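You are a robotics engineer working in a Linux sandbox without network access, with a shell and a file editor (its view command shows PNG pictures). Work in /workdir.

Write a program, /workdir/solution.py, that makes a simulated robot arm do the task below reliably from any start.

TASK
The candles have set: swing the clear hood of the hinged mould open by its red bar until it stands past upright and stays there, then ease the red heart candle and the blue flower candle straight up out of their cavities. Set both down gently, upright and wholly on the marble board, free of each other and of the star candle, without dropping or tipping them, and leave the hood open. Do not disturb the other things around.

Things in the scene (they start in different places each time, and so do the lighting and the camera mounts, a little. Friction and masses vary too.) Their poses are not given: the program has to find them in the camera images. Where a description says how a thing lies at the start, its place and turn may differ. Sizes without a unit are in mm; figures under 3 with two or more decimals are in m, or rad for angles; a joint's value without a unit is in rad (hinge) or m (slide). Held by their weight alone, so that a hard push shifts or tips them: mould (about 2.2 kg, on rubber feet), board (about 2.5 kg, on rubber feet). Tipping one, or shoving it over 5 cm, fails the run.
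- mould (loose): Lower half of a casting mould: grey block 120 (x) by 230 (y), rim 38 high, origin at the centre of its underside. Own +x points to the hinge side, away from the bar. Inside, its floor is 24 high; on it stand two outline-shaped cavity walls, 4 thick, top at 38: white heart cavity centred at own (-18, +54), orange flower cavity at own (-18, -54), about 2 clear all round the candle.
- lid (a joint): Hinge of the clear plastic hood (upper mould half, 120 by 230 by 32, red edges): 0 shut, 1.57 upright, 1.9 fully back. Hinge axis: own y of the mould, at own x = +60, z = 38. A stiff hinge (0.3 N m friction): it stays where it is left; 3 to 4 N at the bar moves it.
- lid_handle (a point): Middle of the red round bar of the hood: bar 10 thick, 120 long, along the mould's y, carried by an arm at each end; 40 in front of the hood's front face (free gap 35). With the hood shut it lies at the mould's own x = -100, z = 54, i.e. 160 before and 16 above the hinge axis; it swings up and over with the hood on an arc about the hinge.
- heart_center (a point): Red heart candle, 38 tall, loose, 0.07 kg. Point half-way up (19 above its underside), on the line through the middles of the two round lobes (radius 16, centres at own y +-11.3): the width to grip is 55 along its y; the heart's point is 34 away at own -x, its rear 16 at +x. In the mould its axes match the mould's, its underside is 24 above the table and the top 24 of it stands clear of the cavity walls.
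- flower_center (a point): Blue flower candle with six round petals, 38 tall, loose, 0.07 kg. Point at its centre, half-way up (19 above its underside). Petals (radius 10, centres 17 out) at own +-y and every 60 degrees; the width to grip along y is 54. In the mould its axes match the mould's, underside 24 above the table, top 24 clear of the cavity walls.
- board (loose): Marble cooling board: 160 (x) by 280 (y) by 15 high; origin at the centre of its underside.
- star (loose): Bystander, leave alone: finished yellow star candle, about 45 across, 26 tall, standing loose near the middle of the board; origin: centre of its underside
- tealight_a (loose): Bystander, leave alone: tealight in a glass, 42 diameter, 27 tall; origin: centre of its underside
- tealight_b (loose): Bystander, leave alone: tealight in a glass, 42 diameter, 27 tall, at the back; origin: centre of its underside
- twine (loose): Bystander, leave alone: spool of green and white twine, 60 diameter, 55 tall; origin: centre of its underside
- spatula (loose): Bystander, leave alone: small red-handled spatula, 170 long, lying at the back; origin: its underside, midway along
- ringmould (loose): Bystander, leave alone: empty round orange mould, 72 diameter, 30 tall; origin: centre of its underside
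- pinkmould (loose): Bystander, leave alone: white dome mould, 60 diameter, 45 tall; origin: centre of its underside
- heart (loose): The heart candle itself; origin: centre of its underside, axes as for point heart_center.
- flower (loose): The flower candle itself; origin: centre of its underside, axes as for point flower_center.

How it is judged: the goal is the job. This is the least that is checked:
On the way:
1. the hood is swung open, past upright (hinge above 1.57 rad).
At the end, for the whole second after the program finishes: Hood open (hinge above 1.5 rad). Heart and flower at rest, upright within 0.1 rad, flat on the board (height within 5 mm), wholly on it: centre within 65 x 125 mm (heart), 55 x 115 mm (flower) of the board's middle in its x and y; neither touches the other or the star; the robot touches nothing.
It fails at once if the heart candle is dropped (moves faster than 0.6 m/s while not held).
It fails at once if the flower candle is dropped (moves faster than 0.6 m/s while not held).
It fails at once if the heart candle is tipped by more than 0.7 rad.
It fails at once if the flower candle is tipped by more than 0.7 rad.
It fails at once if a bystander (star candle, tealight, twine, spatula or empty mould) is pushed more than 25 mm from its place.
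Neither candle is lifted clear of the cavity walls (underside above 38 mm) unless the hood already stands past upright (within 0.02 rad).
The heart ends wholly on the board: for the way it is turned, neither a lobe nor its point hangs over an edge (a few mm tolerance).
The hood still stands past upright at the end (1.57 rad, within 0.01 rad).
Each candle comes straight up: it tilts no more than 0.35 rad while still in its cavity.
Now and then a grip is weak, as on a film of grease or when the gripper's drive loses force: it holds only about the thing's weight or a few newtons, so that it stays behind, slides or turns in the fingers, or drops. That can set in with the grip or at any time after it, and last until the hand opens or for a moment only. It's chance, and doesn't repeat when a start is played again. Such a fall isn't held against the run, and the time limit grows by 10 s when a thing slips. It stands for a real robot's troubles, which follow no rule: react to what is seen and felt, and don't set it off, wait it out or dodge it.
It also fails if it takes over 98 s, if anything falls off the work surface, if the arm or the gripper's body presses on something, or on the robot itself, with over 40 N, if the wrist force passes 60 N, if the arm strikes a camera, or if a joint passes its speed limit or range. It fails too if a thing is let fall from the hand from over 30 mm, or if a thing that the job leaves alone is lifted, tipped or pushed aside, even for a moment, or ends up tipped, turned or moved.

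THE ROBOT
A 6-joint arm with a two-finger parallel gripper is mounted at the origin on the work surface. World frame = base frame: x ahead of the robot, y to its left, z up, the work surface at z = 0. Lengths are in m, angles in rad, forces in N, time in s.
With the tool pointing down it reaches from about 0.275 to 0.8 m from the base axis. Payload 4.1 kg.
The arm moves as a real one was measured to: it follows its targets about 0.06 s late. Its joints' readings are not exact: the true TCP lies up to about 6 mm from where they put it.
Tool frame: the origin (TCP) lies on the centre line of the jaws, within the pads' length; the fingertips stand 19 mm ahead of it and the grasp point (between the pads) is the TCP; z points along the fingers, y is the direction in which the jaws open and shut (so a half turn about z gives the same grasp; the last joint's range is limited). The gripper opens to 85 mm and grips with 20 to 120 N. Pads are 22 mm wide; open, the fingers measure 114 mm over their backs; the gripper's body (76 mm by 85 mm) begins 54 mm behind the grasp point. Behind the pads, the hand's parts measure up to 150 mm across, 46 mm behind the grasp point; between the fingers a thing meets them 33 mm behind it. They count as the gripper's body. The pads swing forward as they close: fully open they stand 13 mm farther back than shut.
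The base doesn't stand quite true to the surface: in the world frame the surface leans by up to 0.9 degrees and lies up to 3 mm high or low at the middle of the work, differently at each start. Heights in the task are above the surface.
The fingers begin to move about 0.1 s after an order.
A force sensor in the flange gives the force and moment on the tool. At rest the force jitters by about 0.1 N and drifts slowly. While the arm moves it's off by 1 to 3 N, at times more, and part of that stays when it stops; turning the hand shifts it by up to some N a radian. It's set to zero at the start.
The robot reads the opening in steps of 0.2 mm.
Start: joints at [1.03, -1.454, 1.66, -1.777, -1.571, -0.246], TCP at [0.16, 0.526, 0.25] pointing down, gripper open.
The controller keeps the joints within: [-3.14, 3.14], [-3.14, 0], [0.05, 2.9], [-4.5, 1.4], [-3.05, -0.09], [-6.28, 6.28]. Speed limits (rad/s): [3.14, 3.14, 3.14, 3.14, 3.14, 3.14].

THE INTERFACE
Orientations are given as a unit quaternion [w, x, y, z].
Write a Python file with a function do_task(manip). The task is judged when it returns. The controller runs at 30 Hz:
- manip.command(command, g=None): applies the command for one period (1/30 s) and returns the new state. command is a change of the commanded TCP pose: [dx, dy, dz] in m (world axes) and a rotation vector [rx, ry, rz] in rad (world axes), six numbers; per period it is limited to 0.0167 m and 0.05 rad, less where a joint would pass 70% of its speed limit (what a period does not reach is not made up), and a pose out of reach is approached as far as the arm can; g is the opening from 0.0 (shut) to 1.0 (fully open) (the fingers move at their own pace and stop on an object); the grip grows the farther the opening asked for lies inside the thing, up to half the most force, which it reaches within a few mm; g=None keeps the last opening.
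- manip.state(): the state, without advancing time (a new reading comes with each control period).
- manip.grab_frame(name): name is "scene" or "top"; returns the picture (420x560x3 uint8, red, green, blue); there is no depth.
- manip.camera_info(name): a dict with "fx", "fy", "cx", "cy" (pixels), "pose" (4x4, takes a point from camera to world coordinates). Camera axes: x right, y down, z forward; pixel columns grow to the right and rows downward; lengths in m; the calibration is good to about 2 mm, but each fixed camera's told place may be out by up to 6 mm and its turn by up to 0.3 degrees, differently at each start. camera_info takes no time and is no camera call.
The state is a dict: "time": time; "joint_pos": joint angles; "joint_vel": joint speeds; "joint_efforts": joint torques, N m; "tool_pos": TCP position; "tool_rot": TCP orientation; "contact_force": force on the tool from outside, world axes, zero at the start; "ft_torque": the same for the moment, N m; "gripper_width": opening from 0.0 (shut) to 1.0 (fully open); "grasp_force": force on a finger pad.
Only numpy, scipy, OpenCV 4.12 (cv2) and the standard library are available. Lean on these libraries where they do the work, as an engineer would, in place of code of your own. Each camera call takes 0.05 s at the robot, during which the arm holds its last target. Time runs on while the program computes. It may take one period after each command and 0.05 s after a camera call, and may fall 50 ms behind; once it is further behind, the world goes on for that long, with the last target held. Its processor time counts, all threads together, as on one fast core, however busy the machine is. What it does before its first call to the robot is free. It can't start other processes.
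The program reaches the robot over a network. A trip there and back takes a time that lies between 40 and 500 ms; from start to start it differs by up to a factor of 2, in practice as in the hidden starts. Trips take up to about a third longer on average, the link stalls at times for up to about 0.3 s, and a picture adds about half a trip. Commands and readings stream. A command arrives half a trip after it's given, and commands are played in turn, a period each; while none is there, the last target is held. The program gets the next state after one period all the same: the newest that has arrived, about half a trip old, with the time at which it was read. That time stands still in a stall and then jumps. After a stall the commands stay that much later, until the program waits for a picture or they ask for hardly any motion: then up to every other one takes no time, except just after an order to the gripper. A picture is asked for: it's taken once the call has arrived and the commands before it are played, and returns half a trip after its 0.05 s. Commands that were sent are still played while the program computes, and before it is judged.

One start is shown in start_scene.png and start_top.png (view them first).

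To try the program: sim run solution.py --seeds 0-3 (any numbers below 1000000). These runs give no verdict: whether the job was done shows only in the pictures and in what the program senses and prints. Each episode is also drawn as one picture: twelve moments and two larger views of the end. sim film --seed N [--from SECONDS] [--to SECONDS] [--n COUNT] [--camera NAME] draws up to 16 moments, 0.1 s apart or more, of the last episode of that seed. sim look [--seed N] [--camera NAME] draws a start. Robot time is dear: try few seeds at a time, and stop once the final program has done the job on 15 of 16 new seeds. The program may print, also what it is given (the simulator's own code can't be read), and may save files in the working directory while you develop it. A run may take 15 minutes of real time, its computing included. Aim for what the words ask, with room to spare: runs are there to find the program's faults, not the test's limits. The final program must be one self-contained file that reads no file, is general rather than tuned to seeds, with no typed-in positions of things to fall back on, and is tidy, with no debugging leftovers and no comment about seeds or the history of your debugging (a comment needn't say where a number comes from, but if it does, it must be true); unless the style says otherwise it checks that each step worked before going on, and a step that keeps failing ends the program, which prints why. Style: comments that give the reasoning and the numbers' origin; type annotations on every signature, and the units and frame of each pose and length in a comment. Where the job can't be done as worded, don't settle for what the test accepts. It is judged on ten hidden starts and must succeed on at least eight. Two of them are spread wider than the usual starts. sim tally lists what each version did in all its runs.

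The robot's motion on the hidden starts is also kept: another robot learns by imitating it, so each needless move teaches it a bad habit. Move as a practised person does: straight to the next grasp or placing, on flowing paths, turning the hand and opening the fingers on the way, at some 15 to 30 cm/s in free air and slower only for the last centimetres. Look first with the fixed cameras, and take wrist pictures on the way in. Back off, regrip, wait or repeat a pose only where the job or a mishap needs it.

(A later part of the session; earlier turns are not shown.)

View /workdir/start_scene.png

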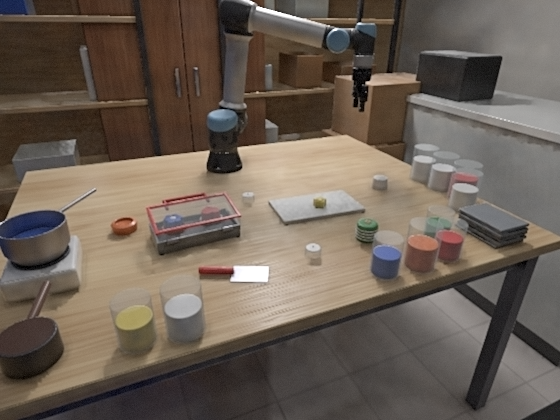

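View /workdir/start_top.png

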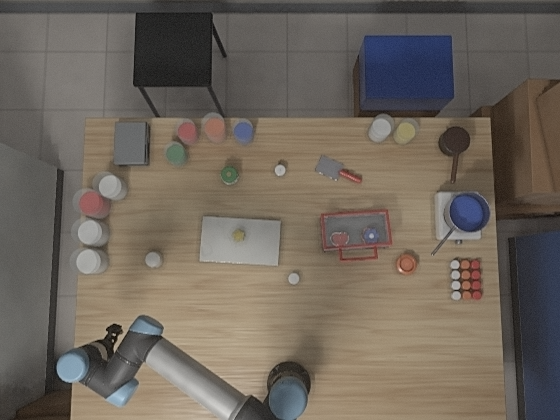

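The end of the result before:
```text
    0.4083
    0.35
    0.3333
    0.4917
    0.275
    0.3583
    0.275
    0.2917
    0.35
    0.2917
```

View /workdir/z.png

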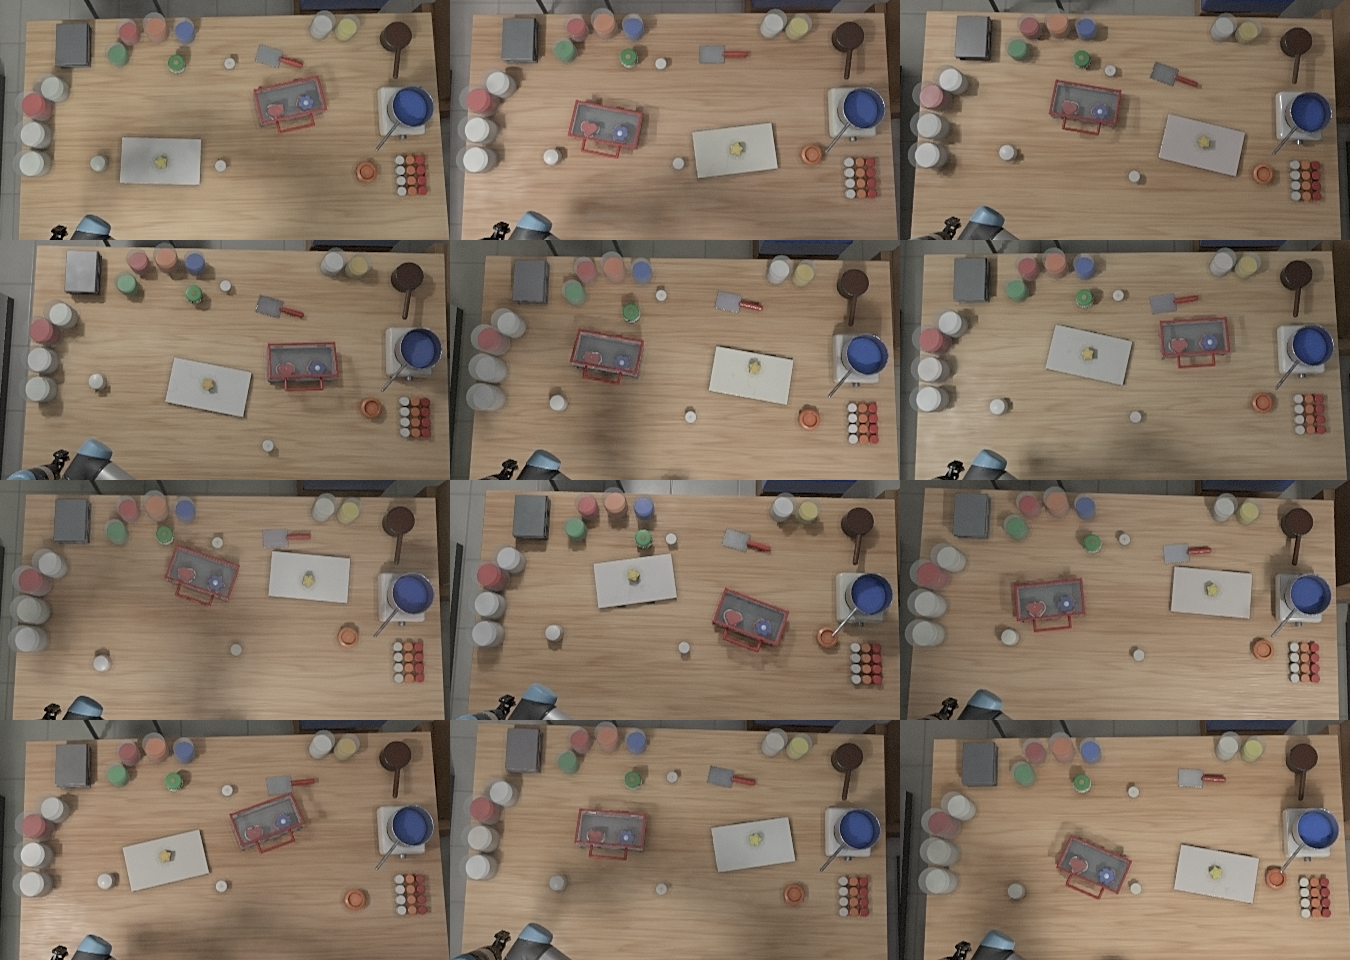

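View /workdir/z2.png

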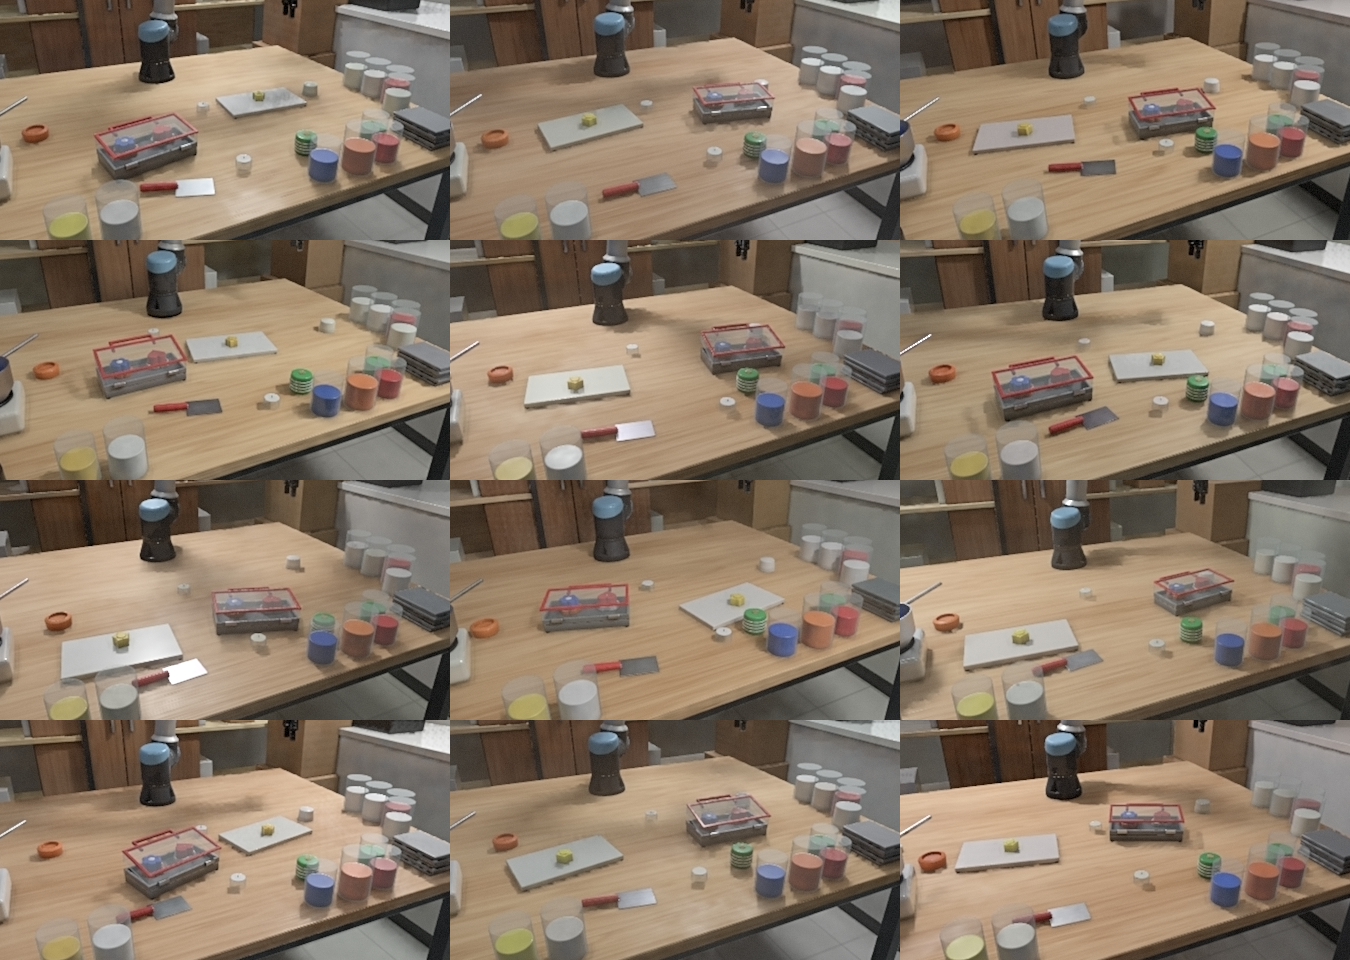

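```bash
cd /workdir; cat > v0.py <<'E'
import pickle,glob,cv2,numpy as np
F=sorted(glob.glob('data/p*.pkl'))
D=[pickle.load(open(x,'rb')) for x in F]
def red(im):
    f=im.astype(np.float32)+4
    r,g,b=f[...,0],f[...,1],f[...,2]
    return (r-2*g+b)/(r+g+b)
def warm(im):
    f=im.astype(np.float32)+4
    return (f[...,0]-f[...,2])/f.sum(2)
if __name__=="__main__":
    rows=[]
    for i in (0,4,6,8):
        t=D[i]['top'][0][120:300,100:470]; s=D[i]['scene'][0][150:330,100:470]
        rows.append(np.hstack([np.clip(red(t)*700+30,0,255),np.clip(red(s)*700+30,0,255),np.clip(warm(t)*900+50,0,255),np.clip(warm(s)*900+50,0,255)]))
    cv2.imwrite('z.png',np.vstack(rows))
    d=D[7]
    a=cv2.resize(d['top'][0][200:280,310:410],None,fx=8,fy=8,interpolation=cv2.INTER_NEAREST)
    b=cv2.resize(d['scene'][0][190:270,145:245],None,fx=8,fy=8,interpolation=cv2.INTER_NEAREST)
    cv2.imwrite('z2.png',np.hstack([a,b])[...,::-1])
E
python3 v0.py
```

View /workdir/z.png

View /workdir/z2.png

```text
[ WARN:0@0.060] global loadsave.cpp:1063 imwrite_ Unsupported depth image for selected encoder is fallbacked to CV_8U.
```

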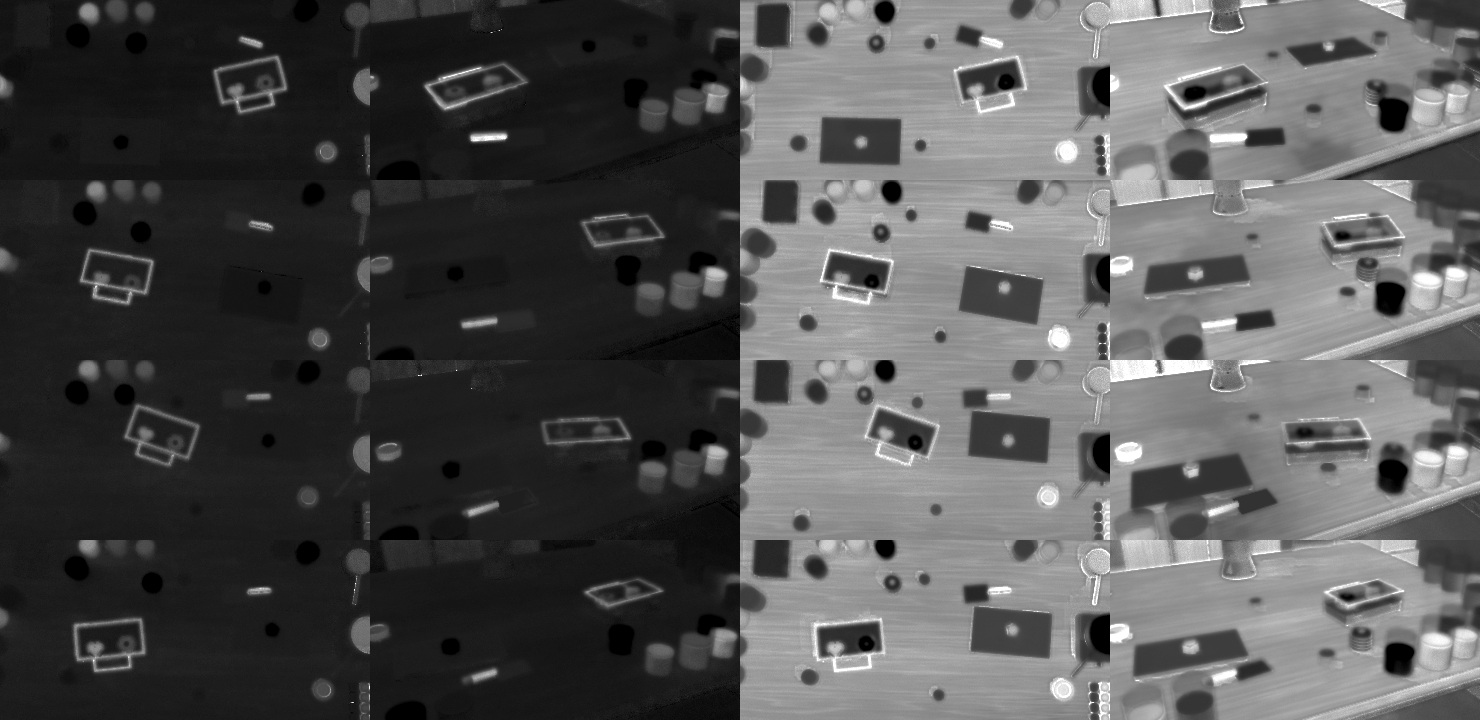

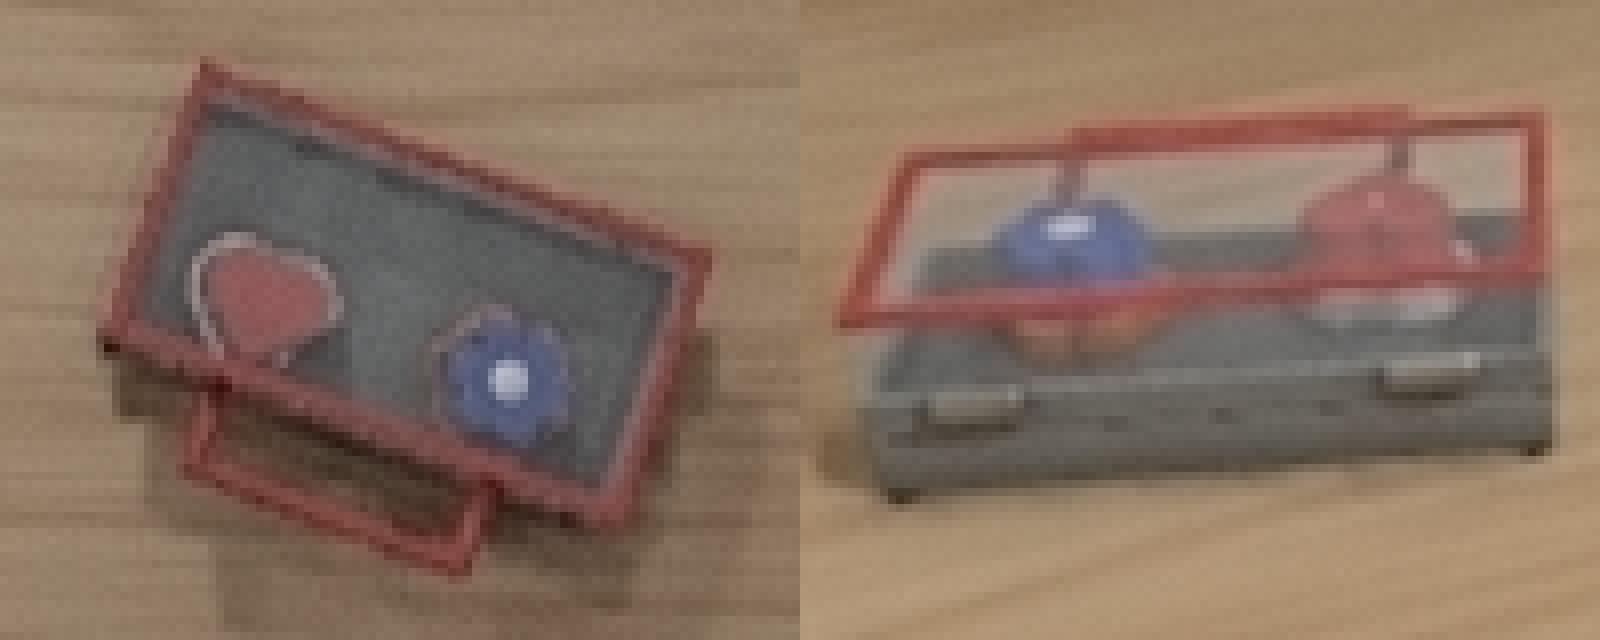

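```bash
cd /workdir; cat > v1.py <<'E'
from v0 import *
from scipy.optimize import least_squares
from scipy.spatial.transform import Rotation as Rot
from scipy.ndimage import map_coordinates
import time
class View:
    def __init__(s,im,info):
        s.im=im; s.f=np.array([info['fx'],info['fy']]); s.c=np.array([info['cx'],info['cy']]); s.R=info['pose'][:3,:3]; s.t=info['pose'][:3,3]
        f=im.astype(np.float32); s.red=f[...,0]-2*f[...,1]+f[...,2]; s.warm=warm(im); s.redn=red(im)
    def proj(s,P,e=None):
        R,t=s.R,s.t
        if e is not None: R=cv2.Rodrigues(e[3:])[0]@R; t=t+e[:3]
        q=(P-t)@R
        return q[...,:2]/q[...,2:]*s.f+s.c
def rz(a): return np.array([[np.cos(a),-np.sin(a),0],[np.sin(a),np.cos(a),0],[0,0,1]])
def place(p,surf,P):
    Q=P@rz(p[2]).T+[p[0],p[1],0]
    R=cv2.Rodrigues(np.array([surf[2],-surf[1],0.]))[0]; c=np.array([.55,0,0])
    return (Q-c)@R.T+c+[0,0,surf[0]]
def hood(a=.057,b=.112,z=.068,bx=-.1):
    return np.array([[[-a,-b,z],[-a,b,z]],[[a,-b,z],[a,b,z]],[[-a,-b,z],[a,-b,z]],[[-a,b,z],[a,b,z]],[[bx,-.06,.054],[bx,.06,.054]]])
def rect(a,b,z): return np.array([[[-a,-b,z],[a,-b,z]],[[a,-b,z],[a,b,z]],[[a,b,z],[-a,b,z]],[[-a,b,z],[-a,-b,z]]])
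X=np.arange(.15,1.0,.004);Y=np.arange(-.7,.7,.004)
def coarse(v,ch,z,draw,half):
    G=np.stack([*np.meshgrid(X,Y,indexing='ij'),np.full((len(X),len(Y)),z)],-1)
    uv=v.proj(G).astype(np.float32); m=cv2.remap(ch,uv,None,cv2.INTER_LINEAR,borderMode=cv2.BORDER_REPLICATE)
    best=(-1,)
    for a in np.arange(-1.5,1.5,.06):
        T=np.zeros((2*half+1,)*2,np.uint8)
        draw(T,lambda P:np.round(((P@rz(a).T)[...,[1,0]]/.004+half)*16).astype(np.int32))
        T=cv2.GaussianBlur(T.astype(np.float32),(0,0),1.2)
        _,sc,_,loc=cv2.minMaxLoc(cv2.matchTemplate(m,T,cv2.TM_CCOEFF_NORMED))
        if sc>best[0]: best=(sc,X[loc[1]+half],Y[loc[0]+half],a)
    return best
def meas(v,segs,kind,n=10):
    t=np.linspace(.12,.88,n)[None,:,None]
    P=segs[:,:1]*(1-t)+segs[:,1:]*t
    uv=v.proj(P); d=uv[:,-1]-uv[:,0]; d/=np.linalg.norm(d,axis=1,keepdims=True); N=np.repeat(np.stack([-d[:,1],d[:,0]],1)[:,None],n,1); T=np.repeat(d[:,None],n,1)
    s=np.arange(-4.5,4.51,.25)
    pr=0
    for k in (-1,0,1):
        q=uv[:,:,None]+N[:,:,None]*s[:,None]+k*T[:,:,None]
        pr=pr+map_coordinates(v.red if kind=='r' else v.warm,[q[...,1],q[...,0]],order=1)/3
    if kind=='e': pr=np.abs(np.gradient(pr,axis=-1))
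    w=np.clip(pr-.5*pr.max(-1,keepdims=True),0,None)+1e-9
    off=(w*s).sum(-1)/w.sum(-1)
    return uv+off[...,None]*N,N,t
def fit(d,geo=(.057,.112,.068,-.1),verbose=False):
    V=[View(d[n][0],d[n+'_info']) for n in('top','scene')]
    cm=coarse(V[0],np.clip(V[0].redn,0,.15),.066,lambda T,f:cv2.polylines(T,list(f(hood())),False,255,2,cv2.LINE_AA,4),36)
    cb=coarse(V[0],-np.clip(V[0].warm,0.03,.15),.015,lambda T,f:cv2.fillPoly(T,[f(rect(.08,.14,0)[:,0])],255,cv2.LINE_AA,4),44)
    x=np.zeros(21); x[:3]=cm[1:]; x[3:6]=cb[1:]
    sig=np.r_[.0017,.006,.006,[.0025]*3,[.002]*3,[.0025]*3,[.002]*3]
    H=hood(*geo);B=rect(.08,.14,.015)
    for it in range(3):
        obs=[]
        for ci,v in enumerate(V):
            v2=View.__new__(View); v2.__dict__=dict(v.__dict__); e=x[9+6*ci:15+6*ci]; v2.R=cv2.Rodrigues(e[3:])[0]@v.R; v2.t=v.t+e[:3]
            for oi,S,k in((0,H if ci==0 else H[:4],'r'),(3,B if ci==0 else B[[2,3]],'e')):
                q,N,t=meas(v2,place(x[oi:oi+3],x[6:9],S),k)
                obs.append((ci,oi,S[:,:1]*(1-t)+S[:,1:]*t,q,N))
        def parts(x): return [((V[ci].proj(place(x[oi:oi+3],x[6:9],P),x[9+6*ci:15+6*ci])-q)*N).sum(-1) for ci,oi,P,q,N in obs]
        def res(x): return np.r_[np.concatenate([np.arcsinh(p.ravel()/.5)*.5/.6 for p in parts(x)]),x[6:]/sig]
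        r=least_squares(res,x,x_scale=.01,max_nfev=10); x=r.x
    C=np.linalg.inv(r.jac.T@r.jac)
    return cm,cb,x,[np.median(p,1) for p in parts(x)],np.sqrt(np.diag(C)),[np.std(p,1).mean() for p in parts(x)]
if __name__=="__main__":
    np.set_printoptions(precision=2,suppress=True,linewidth=200)
    A=[]
    for d in D:
        t=time.time();cm,cb,x,p,s,sd=fit(d)
        print(np.array(cm),np.array(cb),(x[:3]-cm[1:])*1000,'surf',x[6:9]*1000,'top',x[9:15]*1000,'sc',x[15:]*1000,round(time.time()-t,2))
        A.append(np.concatenate(p))
    print(np.array(A)); print(np.mean(A,0)); print(s*1000,sd)
E
OMP_NUM_THREADS=1 python3 v1.py
```

```text
[ 0.75  0.62 -0.19  0.18] [ 0.96  0.42  0.26 -0.06] [ 2.66 -6.07 12.89] surf [ 0.19 -7.27 -1.92] top [ 1.24 -1.98 -1.17 -2.45 -1.37 -0.2 ] sc [-1.25  1.98  0.76  1.28  0.16 -0.89] 0.33
[ 0.81  0.55  0.26 -0.18] [ 0.95  0.45 -0.19  0.12] [ -6.53  -2.43 -31.65] surf [ 3.21 -1.02 14.3 ] top [-0.84 -0.24 -1.53 -0.5   1.07  0.45] sc [ 0.83  0.34 -5.42 -2.59 -3.68 -0.89] 0.34
[ 0.81  0.62  0.16 -0.18] [ 0.95  0.48 -0.26 -0.24] [-3.07  0.91 22.29] surf [ 1.56  3.84 18.49] top [-0.2  -0.05 -1.8   0.22  0.21  0.78] sc [ 0.22  0.12 -1.57 -2.65 -0.39 -0.92] 0.39
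[ 1.    0.34  0.39 -1.14] [ 0.94  0.45  0.1  -0.18] [ 3.54 -1.14 -2.07] surf [-0.73  0.96 13.39] top [ 1.34 -0.29 -0.19 -0.26 -1.6   0.77] sc [-1.35  0.27  1.76 -1.01  1.76 -0.61] 0.41
[ 0.85  0.59  0.27 -0.18] [ 0.95  0.51 -0.24 -0.18] [  0.07  -1.27 -11.36] surf [ 1.61 -2.18  5.91] top [ 0.95 -0.13  2.1  -0.25 -1.23 -0.54] sc [-0.96  0.15 -5.57 -1.84 -3.47  0.67] 0.42
[ 1.    0.59  0.13 -1.44] [ 0.94  0.57  0.15 -0.24] [-0.5  -0.17  0.74] surf [ 0.12 -2.34  1.88] top [-0.07 -0.05 -0.55 -0.13  0.29  0.06] sc [ 0.07  0.05  0.29 -0.04 -0.25 -0.11] 0.33
[ 0.82  0.66  0.09 -0.3 ] [ 0.86  0.65 -0.29 -0.06] [ -1.16   1.42 -17.97] surf [ 1.51 -1.93  7.88] top [ 0.71  0.48 -1.86  0.79 -0.3   0.29] sc [-0.71 -0.45 -1.41 -1.63 -1.17  0.22] 0.38
[ 0.79  0.5  -0.22 -0.36] [0.88 0.63 0.18 0.18] [-0.46  5.36 31.3 ] surf [ 1.18 -2.61  4.14] top [-0.36  1.04 -0.16  1.17  0.64 -0.32] sc [ 0.35 -1.03 -2.39 -1.43 -2.06  0.99] 0.42
[0.83 0.55 0.27 0.12] [ 0.85  0.59 -0.3  -0.06] [ 2.46 -0.56  3.65] surf [ 0.36 -2.41  2.55] top [ 1.78  0.34 -2.34  0.44 -1.58  0.33] sc [-1.79 -0.34  1.55 -0.01  1.1   0.4 ] 0.43
[ 0.75  0.63 -0.12  0.3 ] [0.94 0.5  0.24 0.18] [-6.83  5.1  17.1 ] surf [  1.94  -3.83 -13.21] top [-1.58  1.29 -2.27  1.16  1.89  0.35] sc [ 1.56 -1.35 -1.93  0.91 -2.    0.21] 0.43
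[ 0.8   0.57  0.24 -0.06] [ 0.96  0.53 -0.26  0.18] [ 7.77  3.16 -6.85] surf [ 1.32 -1.54 12.51] top [ 2.44  0.2   0.45  0.02 -2.87 -0.03] sc [-2.45 -0.17 -3.32 -2.05 -1.33  0.76] 0.43
[ 0.82  0.47  0.14 -0.42] [ 0.96  0.43 -0.28 -0.18] [-0.88 -0.4  10.44] surf [ 0.2  -3.9   8.97] top [ 0.49 -0.66 -1.25 -0.66 -0.45  0.3 ] sc [-0.49  0.67  0.82 -0.64  0.29 -0.67] 0.42
[[ 0.03 -0.11  0.06 -0.03  0.17  0.02 -0.24 -0.02 -0.23  3.29 -0.3  -0.2   0.56  0.09  0.05]
 [ 0.3  -0.54 -0.15  0.04  0.14 -0.02 -0.21 -0.2  -0.19  1.7  -0.13  0.1   0.08  0.22 -0.02]
 [-0.32 -0.03 -0.14  0.09  0.09 -0.18 -0.06 -0.27 -0.18  3.67 -0.07  0.04 -0.04  0.04  0.22]
 [-0.01 -0.    0.05  0.03 -0.02 -0.01 -0.1   0.01 -0.27  0.04  0.05 -0.09 -0.06 -0.02  0.49]
 [-0.63  0.27 -0.31 -0.02  0.06  0.09 -0.37 -0.2  -0.38 -0.9  -0.21  0.56  0.47  0.25  0.  ]
 [ 0.    0.   -0.03 -0.03 -0.   -0.03 -0.14 -0.03 -0.06 -0.01  0.01  0.06  0.04  0.03 -0.23]
 [ 0.25 -0.37 -0.02 -0.05  0.1  -0.11 -0.42 -0.12 -0.54  2.06 -0.22  0.03  0.06  0.05  0.07]
 [ 0.29 -0.11  0.06  0.01 -0.1   0.   -0.29  0.07 -0.71  1.61 -0.48  0.07 -0.14 -0.09  0.13]
 [ 0.32 -0.29 -0.16  0.08  0.15 -0.04 -0.31 -0.16 -0.4   1.48 -0.47  0.31 -0.3   0.04  0.13]
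 [-0.49  0.24 -0.31  0.08  0.07 -0.03 -0.1  -0.12 -0.08  3.87 -0.11  0.18  1.33  0.28  0.  ]
 [-0.59  0.16 -0.4   0.07  0.22 -0.03 -0.3  -0.3  -0.25  2.5  -0.07  0.84  0.74  0.28 -0.06]
 [ 0.28 -0.37  0.01 -0.05  0.11  0.05 -0.27 -0.04 -0.32  1.16 -0.94  0.03 -0.01  0.04  0.13]]
[-0.05 -0.1  -0.11  0.02  0.08 -0.03 -0.24 -0.11 -0.3   1.71 -0.24  0.16  0.23  0.1   0.08]
[3.05 2.76 7.63 3.25 2.7  6.38 1.48 5.31 3.08 2.28 2.24 2.06 1.52 1.65 1.94 2.29 2.24 1.93 1.83 1.62 1.77] [np.float64(0.15146860326127676), np.float64(0.15620225740475208), np.float64(0.4358894699076619), np.float64(0.41644332447320226)]
```

```bash
cd /workdir; python3 - <<'E'
s=open('v1.py').read()
s=s.replace("np.clip(V[0].redn,0,.15)","np.clip(V[0].redn,-.05,.15)")
s=s.replace("for oi,S,k in((0,H if ci==0 else H[:4],'r'),(3,B if ci==0 else B[[2,3]],'e')):",
"""B2=B.copy(); mid=place(x[3:6],x[6:9],B.mean(1)); out=mid-place(x[3:6],x[6:9],np.array([0,0,.015])); facing=((v.t-mid)[:,:2]*out[:,:2]).sum(1)>0; B2[facing,:,2]=.003
            for oi,S,k in((0,H if ci==0 else H[1:4],'r'),(3,B2 if ci==0 else B2[~facing][[0,-1]],'e')):""")
s=s.replace("    print(np.array(A));","    print(np.array(A));")
s+='''
    for geo in [(.057,.112,.068,-.1),(.056,.111,.068,-.1),(.058,.113,.068,-.1),(.057,.112,.070,-.1),(.057,.112,.072,-.1),(.057,.112,.066,-.1)]:
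        R=[fit(d,geo) for d in D]; A=np.array([np.concatenate(r[3]) for r in R]); print(geo,A.mean(0),np.sqrt((A**2).mean()).round(3),np.mean([r[2][6:] for r in R],0)*1000)
'''
open('v1.py','w').write(s)
E
OMP_NUM_THREADS=1 python3 v1.py
```

```text
[ 0.75  0.62 -0.19  0.18] [ 0.96  0.42  0.26 -0.06] [ 1.46 -5.03 14.21] surf [-0.26 -4.12  1.27] top [ 0.72 -1.79 -0.88 -2.08 -0.74  0.16] sc [-0.71  1.79  1.44  0.88  0.68 -1.26] 0.33
[ 0.8   0.55  0.26 -0.18] [ 0.95  0.45 -0.19  0.12] [ -6.51  -2.35 -30.59] surf [ 3.15  1.47 12.79] top [-0.93 -0.09 -1.31 -0.52  1.18  0.2 ] sc [ 0.94  0.18 -5.51 -2.31 -3.53 -0.55] 0.28
[ 0.8   0.62  0.16 -0.18] [ 0.95  0.48 -0.26 -0.24] [-4.36  1.55 21.64] surf [ 1.14  6.64 16.15] top [-0.77  0.4  -1.45  0.5   0.84  0.38] sc [ 0.78 -0.36 -1.01 -2.19  0.04 -0.31] 0.25
[ 0.81  0.54 -0.23  0.06] [ 0.94  0.45  0.1  -0.18] [ -2.94   6.55 -12.1 ] surf [-0.46  4.95 -9.32] top [-0.69  2.12 -1.63  2.01  0.75  0.45] sc [ 0.68 -2.11  2.63  1.36  2.16  0.94] 0.27
[ 0.84  0.59  0.27 -0.18] [ 0.95  0.51 -0.24 -0.18] [  1.56  -1.47 -12.71] surf [ 1.98 -2.23  4.52] top [ 1.45  0.    1.92 -0.31 -1.89 -0.18] sc [-1.46  0.02 -6.21 -1.67 -3.59  0.53] 0.29
[ 0.72  0.62 -0.22  0.06] [ 0.94  0.57  0.15 -0.24] [  0.41  -1.1  -12.98] surf [ 0.24 -3.47  4.82] top [ 0.2  -0.17 -0.33 -0.5  -0.14  0.61] sc [-0.2   0.17 -0.19 -0.22 -0.48 -0.68] 0.23
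[ 0.8   0.66  0.09 -0.3 ] [ 0.86  0.65 -0.29 -0.06] [ -1.18   1.58 -18.53] surf [1.16 2.88 4.39] top [ 0.46  0.78 -1.33  0.88 -0.19  0.25] sc [-0.45 -0.77 -1.19 -1.04 -0.47  0.41] 0.28
[ 0.79  0.5  -0.22 -0.36] [0.88 0.63 0.18 0.18] [ 0.44  5.27 31.2 ] surf [1.23 2.72 5.84] top [-0.28  0.95 -0.24  1.09  0.48  0.16] sc [ 0.29 -0.93 -2.42 -1.63 -1.39  0.45] 0.29
[0.83 0.55 0.27 0.12] [ 0.85  0.59 -0.3  -0.06] [2.53 0.11 4.43] surf [ 0.08 -0.8   1.48] top [ 1.62  0.83 -1.64  0.51 -1.57  0.16] sc [-1.62 -0.83  1.46  0.39  1.27  0.88] 0.3
[ 0.75  0.63 -0.12  0.3 ] [0.94 0.5  0.24 0.18] [-7.58  5.81 20.56] surf [  1.57  -2.43 -11.38] top [-1.92  1.42 -1.9   1.4   2.26  0.64] sc [ 1.91 -1.46 -1.49  0.67 -1.71 -0.09] 0.35
[ 0.8   0.57  0.24 -0.06] [ 0.96  0.53 -0.26  0.18] [ 7.35  3.48 -7.45] surf [ 1.08 -1.88 12.84] top [ 2.25  0.48  0.94  0.01 -2.71 -0.11] sc [-2.26 -0.45 -3.27 -1.86 -1.39  0.99] 0.38
[ 0.82  0.47  0.14 -0.42] [ 0.96  0.43 -0.28 -0.18] [ 0.84 -1.55 10.35] surf [ 0.03 -0.12  2.67] top [ 0.91 -0.69 -0.64 -1.11 -0.95 -0.19] sc [-0.91  0.69  0.58  0.42  0.66 -0.08] 0.32
[[ 0.02 -0.12  0.02 -0.02  0.2   0.13 -0.24  0.05 -0.22 -0.06 -0.21  0.68  0.09 -0.09]
 [ 0.31 -0.54 -0.17  0.05  0.16  0.06 -0.23 -0.13 -0.18  0.04  0.04  0.2   0.18 -0.08]
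 [-0.31 -0.03 -0.14  0.14  0.11 -0.1   0.   -0.07 -0.07  0.14 -0.11  0.13  0.01  0.13]
 [-0.68  0.61 -0.26 -0.07 -0.08  0.01 -0.14 -0.13 -0.21  0.08  0.01  1.64  0.18  0.27]
 [-0.64  0.27 -0.25  0.04  0.06  0.16 -0.27 -0.03 -0.27 -0.16  0.38  0.29 -0.1   0.06]
 [ 0.05 -0.01  0.03 -0.12  0.09  0.05 -0.02 -0.03  0.01 -0.09 -0.14  0.7   0.11 -0.07]
 [ 0.25 -0.35 -0.   -0.01  0.13  0.04 -0.25  0.07 -0.24  0.02 -0.1   0.18 -0.02  0.  ]
 [ 0.3  -0.09  0.03  0.02 -0.07 -0.02 -0.21  0.07 -0.33 -0.04 -0.06 -0.01 -0.06  0.05]
 [ 0.32 -0.32 -0.18  0.12  0.17  0.11 -0.19 -0.02 -0.26 -0.15  0.21 -0.23 -0.03  0.06]
 [-0.49  0.25 -0.34  0.08  0.07  0.01 -0.04 -0.08  0.    0.    0.24  1.43  0.32 -0.07]
 [-0.58  0.15 -0.4   0.09  0.23  0.08 -0.31 -0.14 -0.25 -0.06  0.76  0.66  0.24 -0.07]
 [ 0.29 -0.38 -0.04  0.01  0.16  0.23 -0.25  0.14 -0.26 -0.16 -0.13  0.17 -0.02 -0.04]]
[-0.1  -0.05 -0.14  0.03  0.1   0.06 -0.18 -0.03 -0.19 -0.04  0.07  0.49  0.07  0.01]
[2.74 2.73 7.72 2.91 2.76 6.36 1.48 5.42 3.29 2.24 2.24 2.1  1.52 1.57 1.95 2.24 2.24 1.84 1.83 1.62 1.78] [np.float64(0.15214364537815758), np.float64(0.15373496633014497), np.float64(0.48848394091657377), np.float64(0.4456875844965581)]
(0.057, 0.112, 0.068, -0.1) [-0.1  -0.05 -0.14  0.03  0.1   0.06 -0.18 -0.03 -0.19 -0.04  0.07  0.49  0.07  0.01] 0.279 [ 0.91  0.3   3.84  0.25  0.35 -0.71  0.16 -0.22  0.21 -0.25 -0.34 -1.27 -0.6  -0.65  0.1 ]
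(0.056, 0.111, 0.068, -0.1) [ 0.24 -0.26 -0.43  0.26  0.12  0.09 -0.17  0.02 -0.16 -0.1  -0.06  0.81  0.07 -0.02] 0.37 [ 1.44 -0.47  4.47  0.69  0.15 -1.99 -0.03 -0.44  0.11 -0.69 -0.13 -1.13 -0.6  -0.63  0.16]
(0.058, 0.113, 0.068, -0.1) [-0.43  0.16  0.1  -0.22  0.09  0.03 -0.19 -0.07 -0.23  0.04  0.22  0.21  0.07  0.05] 0.289 [ 0.26  1.33  3.06 -0.29  0.55  0.78  0.4   0.08  0.33  0.29 -0.54 -1.35 -0.64 -0.63 -0.02]
(0.057, 0.112, 0.07, -0.1) [-0.07 -0.01 -0.13  0.02  0.09  0.08 -0.19 -0.01 -0.17 -0.1   0.05  0.44  0.08 -0.05] 0.258 [ 0.64 -1.48  3.43  0.33  0.33 -0.62  0.14 -0.29  0.18 -0.33 -0.32 -0.78 -0.43 -0.55  0.15]
(0.057, 0.112, 0.072, -0.1) [-0.04  0.03 -0.12  0.02  0.08  0.08 -0.19  0.01 -0.16 -0.15  0.03  0.4   0.08 -0.1 ] 0.242 [ 0.37 -3.21  3.05  0.39  0.32 -0.52  0.13 -0.34  0.14 -0.4  -0.31 -0.29 -0.28 -0.45  0.19]
(0.057, 0.112, 0.066, -0.1) [-0.12 -0.08 -0.16  0.03  0.12  0.05 -0.17 -0.04 -0.21  0.02  0.1   0.53  0.07  0.08] 0.306 [ 1.17  2.07  4.27  0.16  0.37 -0.79  0.18 -0.14  0.24 -0.16 -0.35 -1.74 -0.77 -0.74  0.05]
```

```bash
cd /workdir; cat > v2.py <<'E'
from v1 import *
out=[];prof=[]
for i in (1,3,4,8,9,11):
    d=D[i];cm,cb,x,p,s,sd=fit(d)
    v=View(d['top'][0],d['top_info'])
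    gx=np.arange(.08,-.125,-.0005);gy=np.arange(.13,-.13,-.0005)
    G=np.stack([*np.meshgrid(gx,gy,indexing='ij'),np.full((len(gx),len(gy)),.068)],-1)
    uv=v.proj(place(x[:3],x[6:9],G),x[9:15]).astype(np.float32)
    im=cv2.remap(v.im,uv,None,cv2.INTER_CUBIC); r=cv2.remap(v.red,uv,None,cv2.INTER_CUBIC)
    r=np.repeat(np.clip(r*3+30,0,255).astype(np.uint8)[...,None],3,2)
    for m in (im,r):
      cv2.rectangle(m,(30,40),(490,280),(0,255,0),1)
    out.append(np.vstack([im,r]))
cv2.imwrite('z.png',np.vstack([np.hstack(out[:3]),np.hstack(out[3:])])[...,::-1])
E
python3 v2.py
```

View /workdir/z.png

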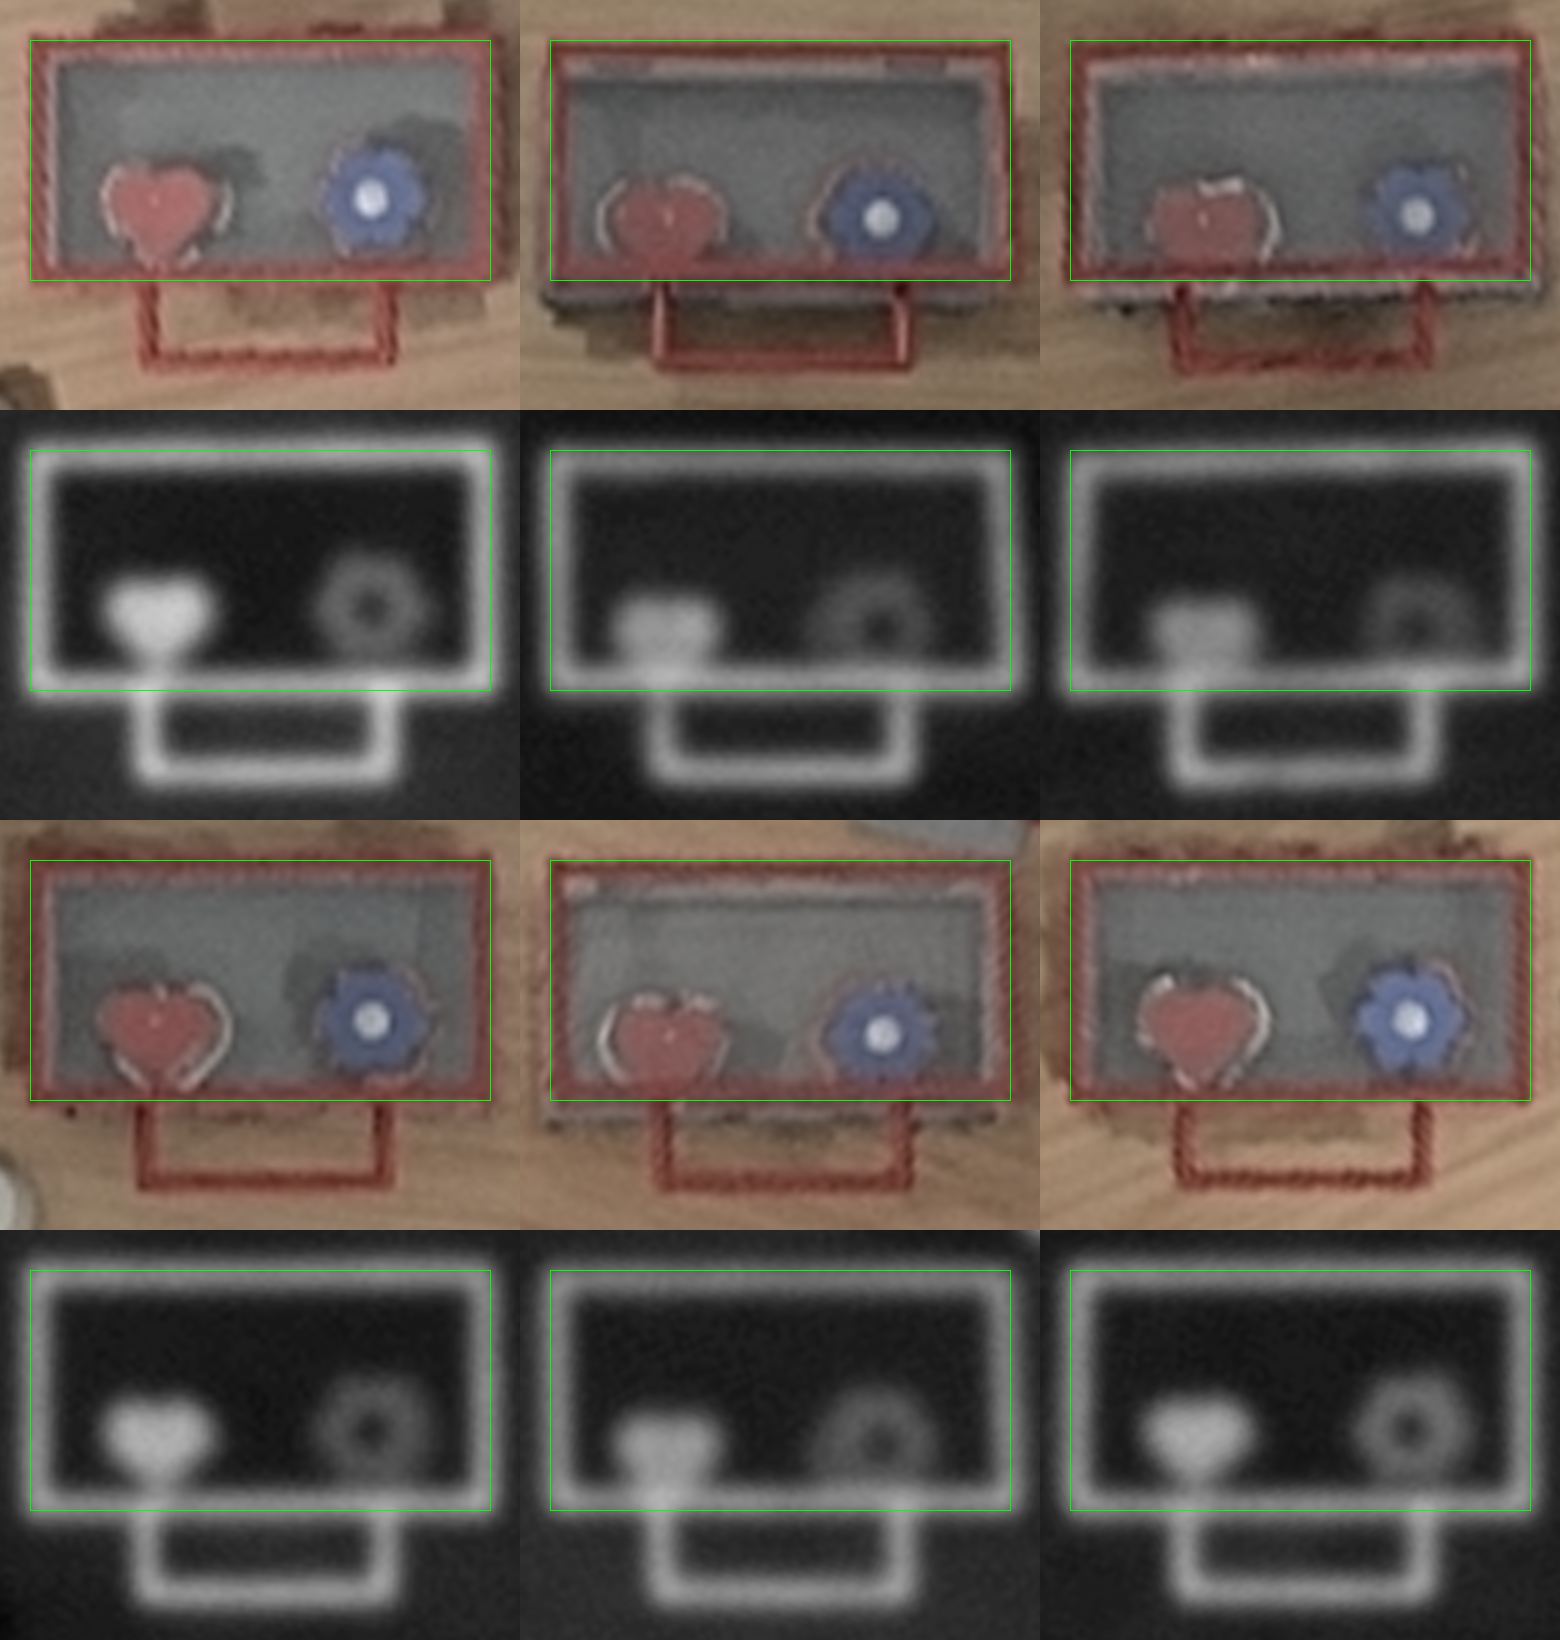

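```bash
cd /workdir; python3 - <<'E'
s=open('v1.py').read()
s=s.replace("def rect(","""def swing(P,th):
    h=np.array([.06,0,.038]); return (P-h)@cv2.Rodrigues(np.array([0,th,0.]))[0].T+h
def rect(""")
s=s.replace("x=np.zeros(21)","x=np.zeros(22); x[21]=.1").replace("[.002]*3]\n","[.002]*3,1]\n")
s=s.replace("place(x[oi:oi+3],x[6:9],S)","place(x[oi:oi+3],x[6:9],S if oi else swing(S,x[21]))").replace("place(x[oi:oi+3],x[6:9],P)","place(x[oi:oi+3],x[6:9],P if oi else swing(P,x[21]))")
s=s.replace("x[15:]*1000,","x[15:21]*1000,'th',x[21].round(3),").replace("range(3):\n        obs","range(4):\n        obs")
s=s.replace("[(.057,.112,.068,-.1),(.056,.111,.068,-.1),(.058,.113,.068,-.1),(.057,.112,.070,-.1),(.057,.112,.072,-.1),(.057,.112,.066,-.1)]","[(.057,.112,.068,-.1),(.058,.113,.068,-.1),(.058,.113,.070,-.1),(.0575,.1125,.069,-.1),(.058,.113,.066,-.1),(.059,.114,.069,-.1)]")
open('v1.py','w').write(s)
E
OMP_NUM_THREADS=1 python3 v1.py
```

```text
[ 0.75  0.62 -0.19  0.18] [ 0.96  0.42  0.26 -0.06] [-0.95 -6.71 13.76] surf [-0.55 -1.98  4.75] top [ 0.79 -2.39 -0.15 -2.71 -0.76 -0.22] sc [-0.78  2.38  1.35  0.6   0.75 -1.29] th 0.078 0.41
[ 0.8   0.55  0.26 -0.18] [ 0.95  0.45 -0.19  0.12] [-10.71  -1.75 -24.26] surf [ 2.87  3.96 10.1 ] top [-1.83  0.15 -1.47 -0.14  2.23  0.59] sc [ 1.85 -0.09 -4.73 -2.02 -3.13 -0.98] th 0.057 0.44
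[ 0.8   0.62  0.16 -0.18] [ 0.95  0.48 -0.26 -0.24] [-12.5    1.81  27.16] surf [ 0.63  8.16 13.07] top [-1.91  0.45 -1.9   0.72  2.31  0.47] sc [ 1.92 -0.43  0.54 -1.64  0.66 -0.65] th 0.121 0.39
[ 0.81  0.54 -0.23  0.06] [ 0.94  0.45  0.1  -0.18] [-10.61   5.47 -14.69] surf [-0.41  7.17 -4.12] top [-0.1   1.36 -1.14  1.17  0.18  0.21] sc [ 0.1  -1.35  2.02  0.87  2.08  0.76] th 0.238 0.38
[ 0.84  0.59  0.27 -0.18] [ 0.95  0.51 -0.24 -0.18] [-11.07  -1.42   8.47] surf [ 1.44  2.09 -0.  ] top [ 0.1   0.23  1.53  0.02 -0.16  0.44] sc [-0.1  -0.23 -4.65 -0.95 -2.76 -0.25] th 0.218 0.39
[ 0.72  0.62 -0.22  0.06] [ 0.94  0.57  0.15 -0.24] [ -1.96  -1.51 -13.15] surf [ 0.02 -1.56  7.28] top [ 0.2  -0.45  0.17 -0.77 -0.11  0.42] sc [-0.2   0.46 -0.23 -0.46 -0.38 -0.7 ] th 0.069 0.35
[ 0.8   0.66  0.09 -0.3 ] [ 0.86  0.65 -0.29 -0.06] [ -2.78   1.95 -17.09] surf [0.9  3.49 3.53] top [ 0.2   0.87 -1.04  0.94  0.08  0.39] sc [-0.2  -0.86 -0.91 -0.87 -0.32  0.26] th 0.03 0.38
[ 0.79  0.5  -0.22 -0.36] [0.88 0.63 0.18 0.18] [ 0.32  5.33 31.14] surf [1.21 2.81 5.89] top [-0.31  0.95 -0.23  1.1   0.51  0.15] sc [ 0.32 -0.94 -2.4  -1.63 -1.37  0.46] th 0.002 0.39
[0.83 0.55 0.27 0.12] [ 0.85  0.59 -0.3  -0.06] [-1.56 -0.17 10.23] surf [-0.32  2.99 -0.44] top [ 0.75  0.93 -1.66  0.64 -0.55  0.6 ] sc [-0.75 -0.93  2.35  0.78  1.94  0.29] th 0.053 0.4
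[ 0.75  0.63 -0.12  0.3 ] [0.94 0.5  0.24 0.18] [-13.35   0.94  19.42] surf [ 1.25  0.89 -3.04] top [-1.37 -0.   -1.48  0.02  1.92  0.22] sc [ 1.37 -0.   -1.23  0.05 -1.33 -0.58] th 0.194 0.26
[ 0.8   0.57  0.24 -0.06] [ 0.96  0.53 -0.26  0.18] [-5.34  3.06  4.46] surf [0.61 3.38 8.06] top [ 0.75  0.86 -0.04  0.49 -0.67  0.47] sc [-0.75 -0.85 -1.27 -1.   -0.33  0.32] th 0.213 0.26
[ 0.82  0.47  0.14 -0.42] [ 0.96  0.43 -0.28 -0.18] [-0.64 -1.01 10.9 ] surf [-0.24  1.52  1.35] top [ 0.66 -0.58 -0.14 -0.99 -0.65 -0.11] sc [-0.66  0.57  0.67  0.55  0.73 -0.15] th 0.036 0.25
[[ 0.24 -0.23  0.09 -0.03  0.13  0.11 -0.24  0.08 -0.23 -0.01 -0.13  0.13  0.01 -0.05]
 [ 0.46 -0.53 -0.12  0.04  0.05  0.05 -0.2  -0.08 -0.19  0.07  0.1  -0.11  0.09 -0.04]
 [ 0.03 -0.23  0.02  0.07  0.11 -0.1  -0.01 -0.01 -0.06  0.18 -0.11 -0.01  0.07  0.07]
 [ 0.15 -0.11  0.07 -0.14  0.   -0.04 -0.13 -0.07 -0.22  0.1  -0.01  0.04  0.05  0.22]
 [ 0.12 -0.14 -0.02 -0.12  0.11  0.18 -0.25  0.02 -0.26  0.02  0.19 -0.08 -0.06  0.07]
 [ 0.26 -0.14  0.11 -0.13  0.07  0.03 -0.02  0.   -0.   -0.05 -0.1   0.15  0.03 -0.1 ]
 [ 0.32 -0.38  0.01 -0.03  0.09  0.05 -0.24  0.06 -0.25  0.06 -0.03  0.09 -0.03  0.01]
 [ 0.31 -0.09  0.03  0.02 -0.07 -0.02 -0.21  0.07 -0.33 -0.04 -0.05 -0.02 -0.06  0.06]
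 [ 0.36 -0.41 -0.13  0.1   0.07  0.11 -0.17  0.02 -0.25 -0.08  0.18 -0.18 -0.01  0.06]
 [ 0.15 -0.18 -0.09  0.07  0.17  0.02 -0.03 -0.    0.01  0.03  0.    0.03  0.06 -0.04]
 [ 0.13 -0.26 -0.11  0.01  0.21  0.12 -0.25 -0.01 -0.24  0.08  0.21 -0.03  0.12 -0.01]
 [ 0.37 -0.33 -0.03 -0.01  0.09  0.24 -0.25  0.12 -0.27 -0.1  -0.01  0.06 -0.05 -0.02]]
[ 0.24 -0.25 -0.01 -0.01  0.09  0.06 -0.17  0.02 -0.19  0.02  0.02  0.01  0.02  0.02]
[ 3.06  2.78  7.72  2.96  2.77  6.38  1.5   5.55  3.43  2.25  2.24  2.15  1.52  1.58  1.96  2.25  2.24  1.84  1.84  1.62  1.78 32.59] [np.float64(0.14715813924526114), np.float64(0.15096920459994193), np.float64(0.4399698647326133), np.float64(0.441097627144527)]
(0.057, 0.112, 0.068, -0.1) [ 0.24 -0.25 -0.01 -0.01  0.09  0.06 -0.17  0.02 -0.19  0.02  0.02  0.01  0.02  0.02] 0.151 [  0.62   2.74   3.87  -0.17   0.2   -0.63   0.04   0.36   0.3    0.18  -0.19  -0.71  -0.48  -0.29  -0.21 109.15]
(0.058, 0.113, 0.068, -0.1) [-0.09 -0.06  0.2  -0.26  0.1   0.02 -0.17 -0.02 -0.23  0.1   0.18 -0.14  0.    0.07] 0.171 [ -0.1    3.35   3.26  -0.91   0.42   0.93   0.31   0.77   0.44   0.92  -0.42  -0.71  -0.52  -0.22  -0.38 101.26]
(0.058, 0.113, 0.07, -0.1) [-0.06 -0.01  0.21 -0.25  0.05  0.03 -0.18 -0.01 -0.22  0.06  0.16 -0.15 -0.    0.03] 0.161 [-0.41  1.49  2.84 -0.89  0.41  1.08  0.31  0.75  0.4   0.89 -0.41 -0.2  -0.37 -0.12 -0.34 98.94]
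(0.0575, 0.1125, 0.069, -0.1) [ 0.08 -0.13  0.1  -0.13  0.06  0.05 -0.17  0.   -0.21  0.04  0.09 -0.07  0.01  0.02] 0.134 [  0.09   2.12   3.37  -0.54   0.31   0.26   0.18   0.56   0.35   0.54  -0.31  -0.46  -0.42  -0.21  -0.27 103.66]
(0.058, 0.113, 0.066, -0.1) [-0.13 -0.11  0.19 -0.26  0.15  0.01 -0.17 -0.04 -0.25  0.17  0.19 -0.14  0.01  0.13] 0.19 [  0.21   5.16   3.67  -0.92   0.43   0.77   0.3    0.8    0.48   0.93  -0.42  -1.22  -0.68  -0.34  -0.42 103.03]
(0.059, 0.114, 0.069, -0.1) [-0.41  0.11  0.42 -0.55  0.1  -0.   -0.18 -0.03 -0.25  0.14  0.32 -0.35 -0.01  0.08] 0.298 [-0.69  2.89  2.41 -1.45  0.57  1.89  0.51  1.11  0.56  1.45 -0.57 -0.4  -0.46 -0.09 -0.52 92.67]
```

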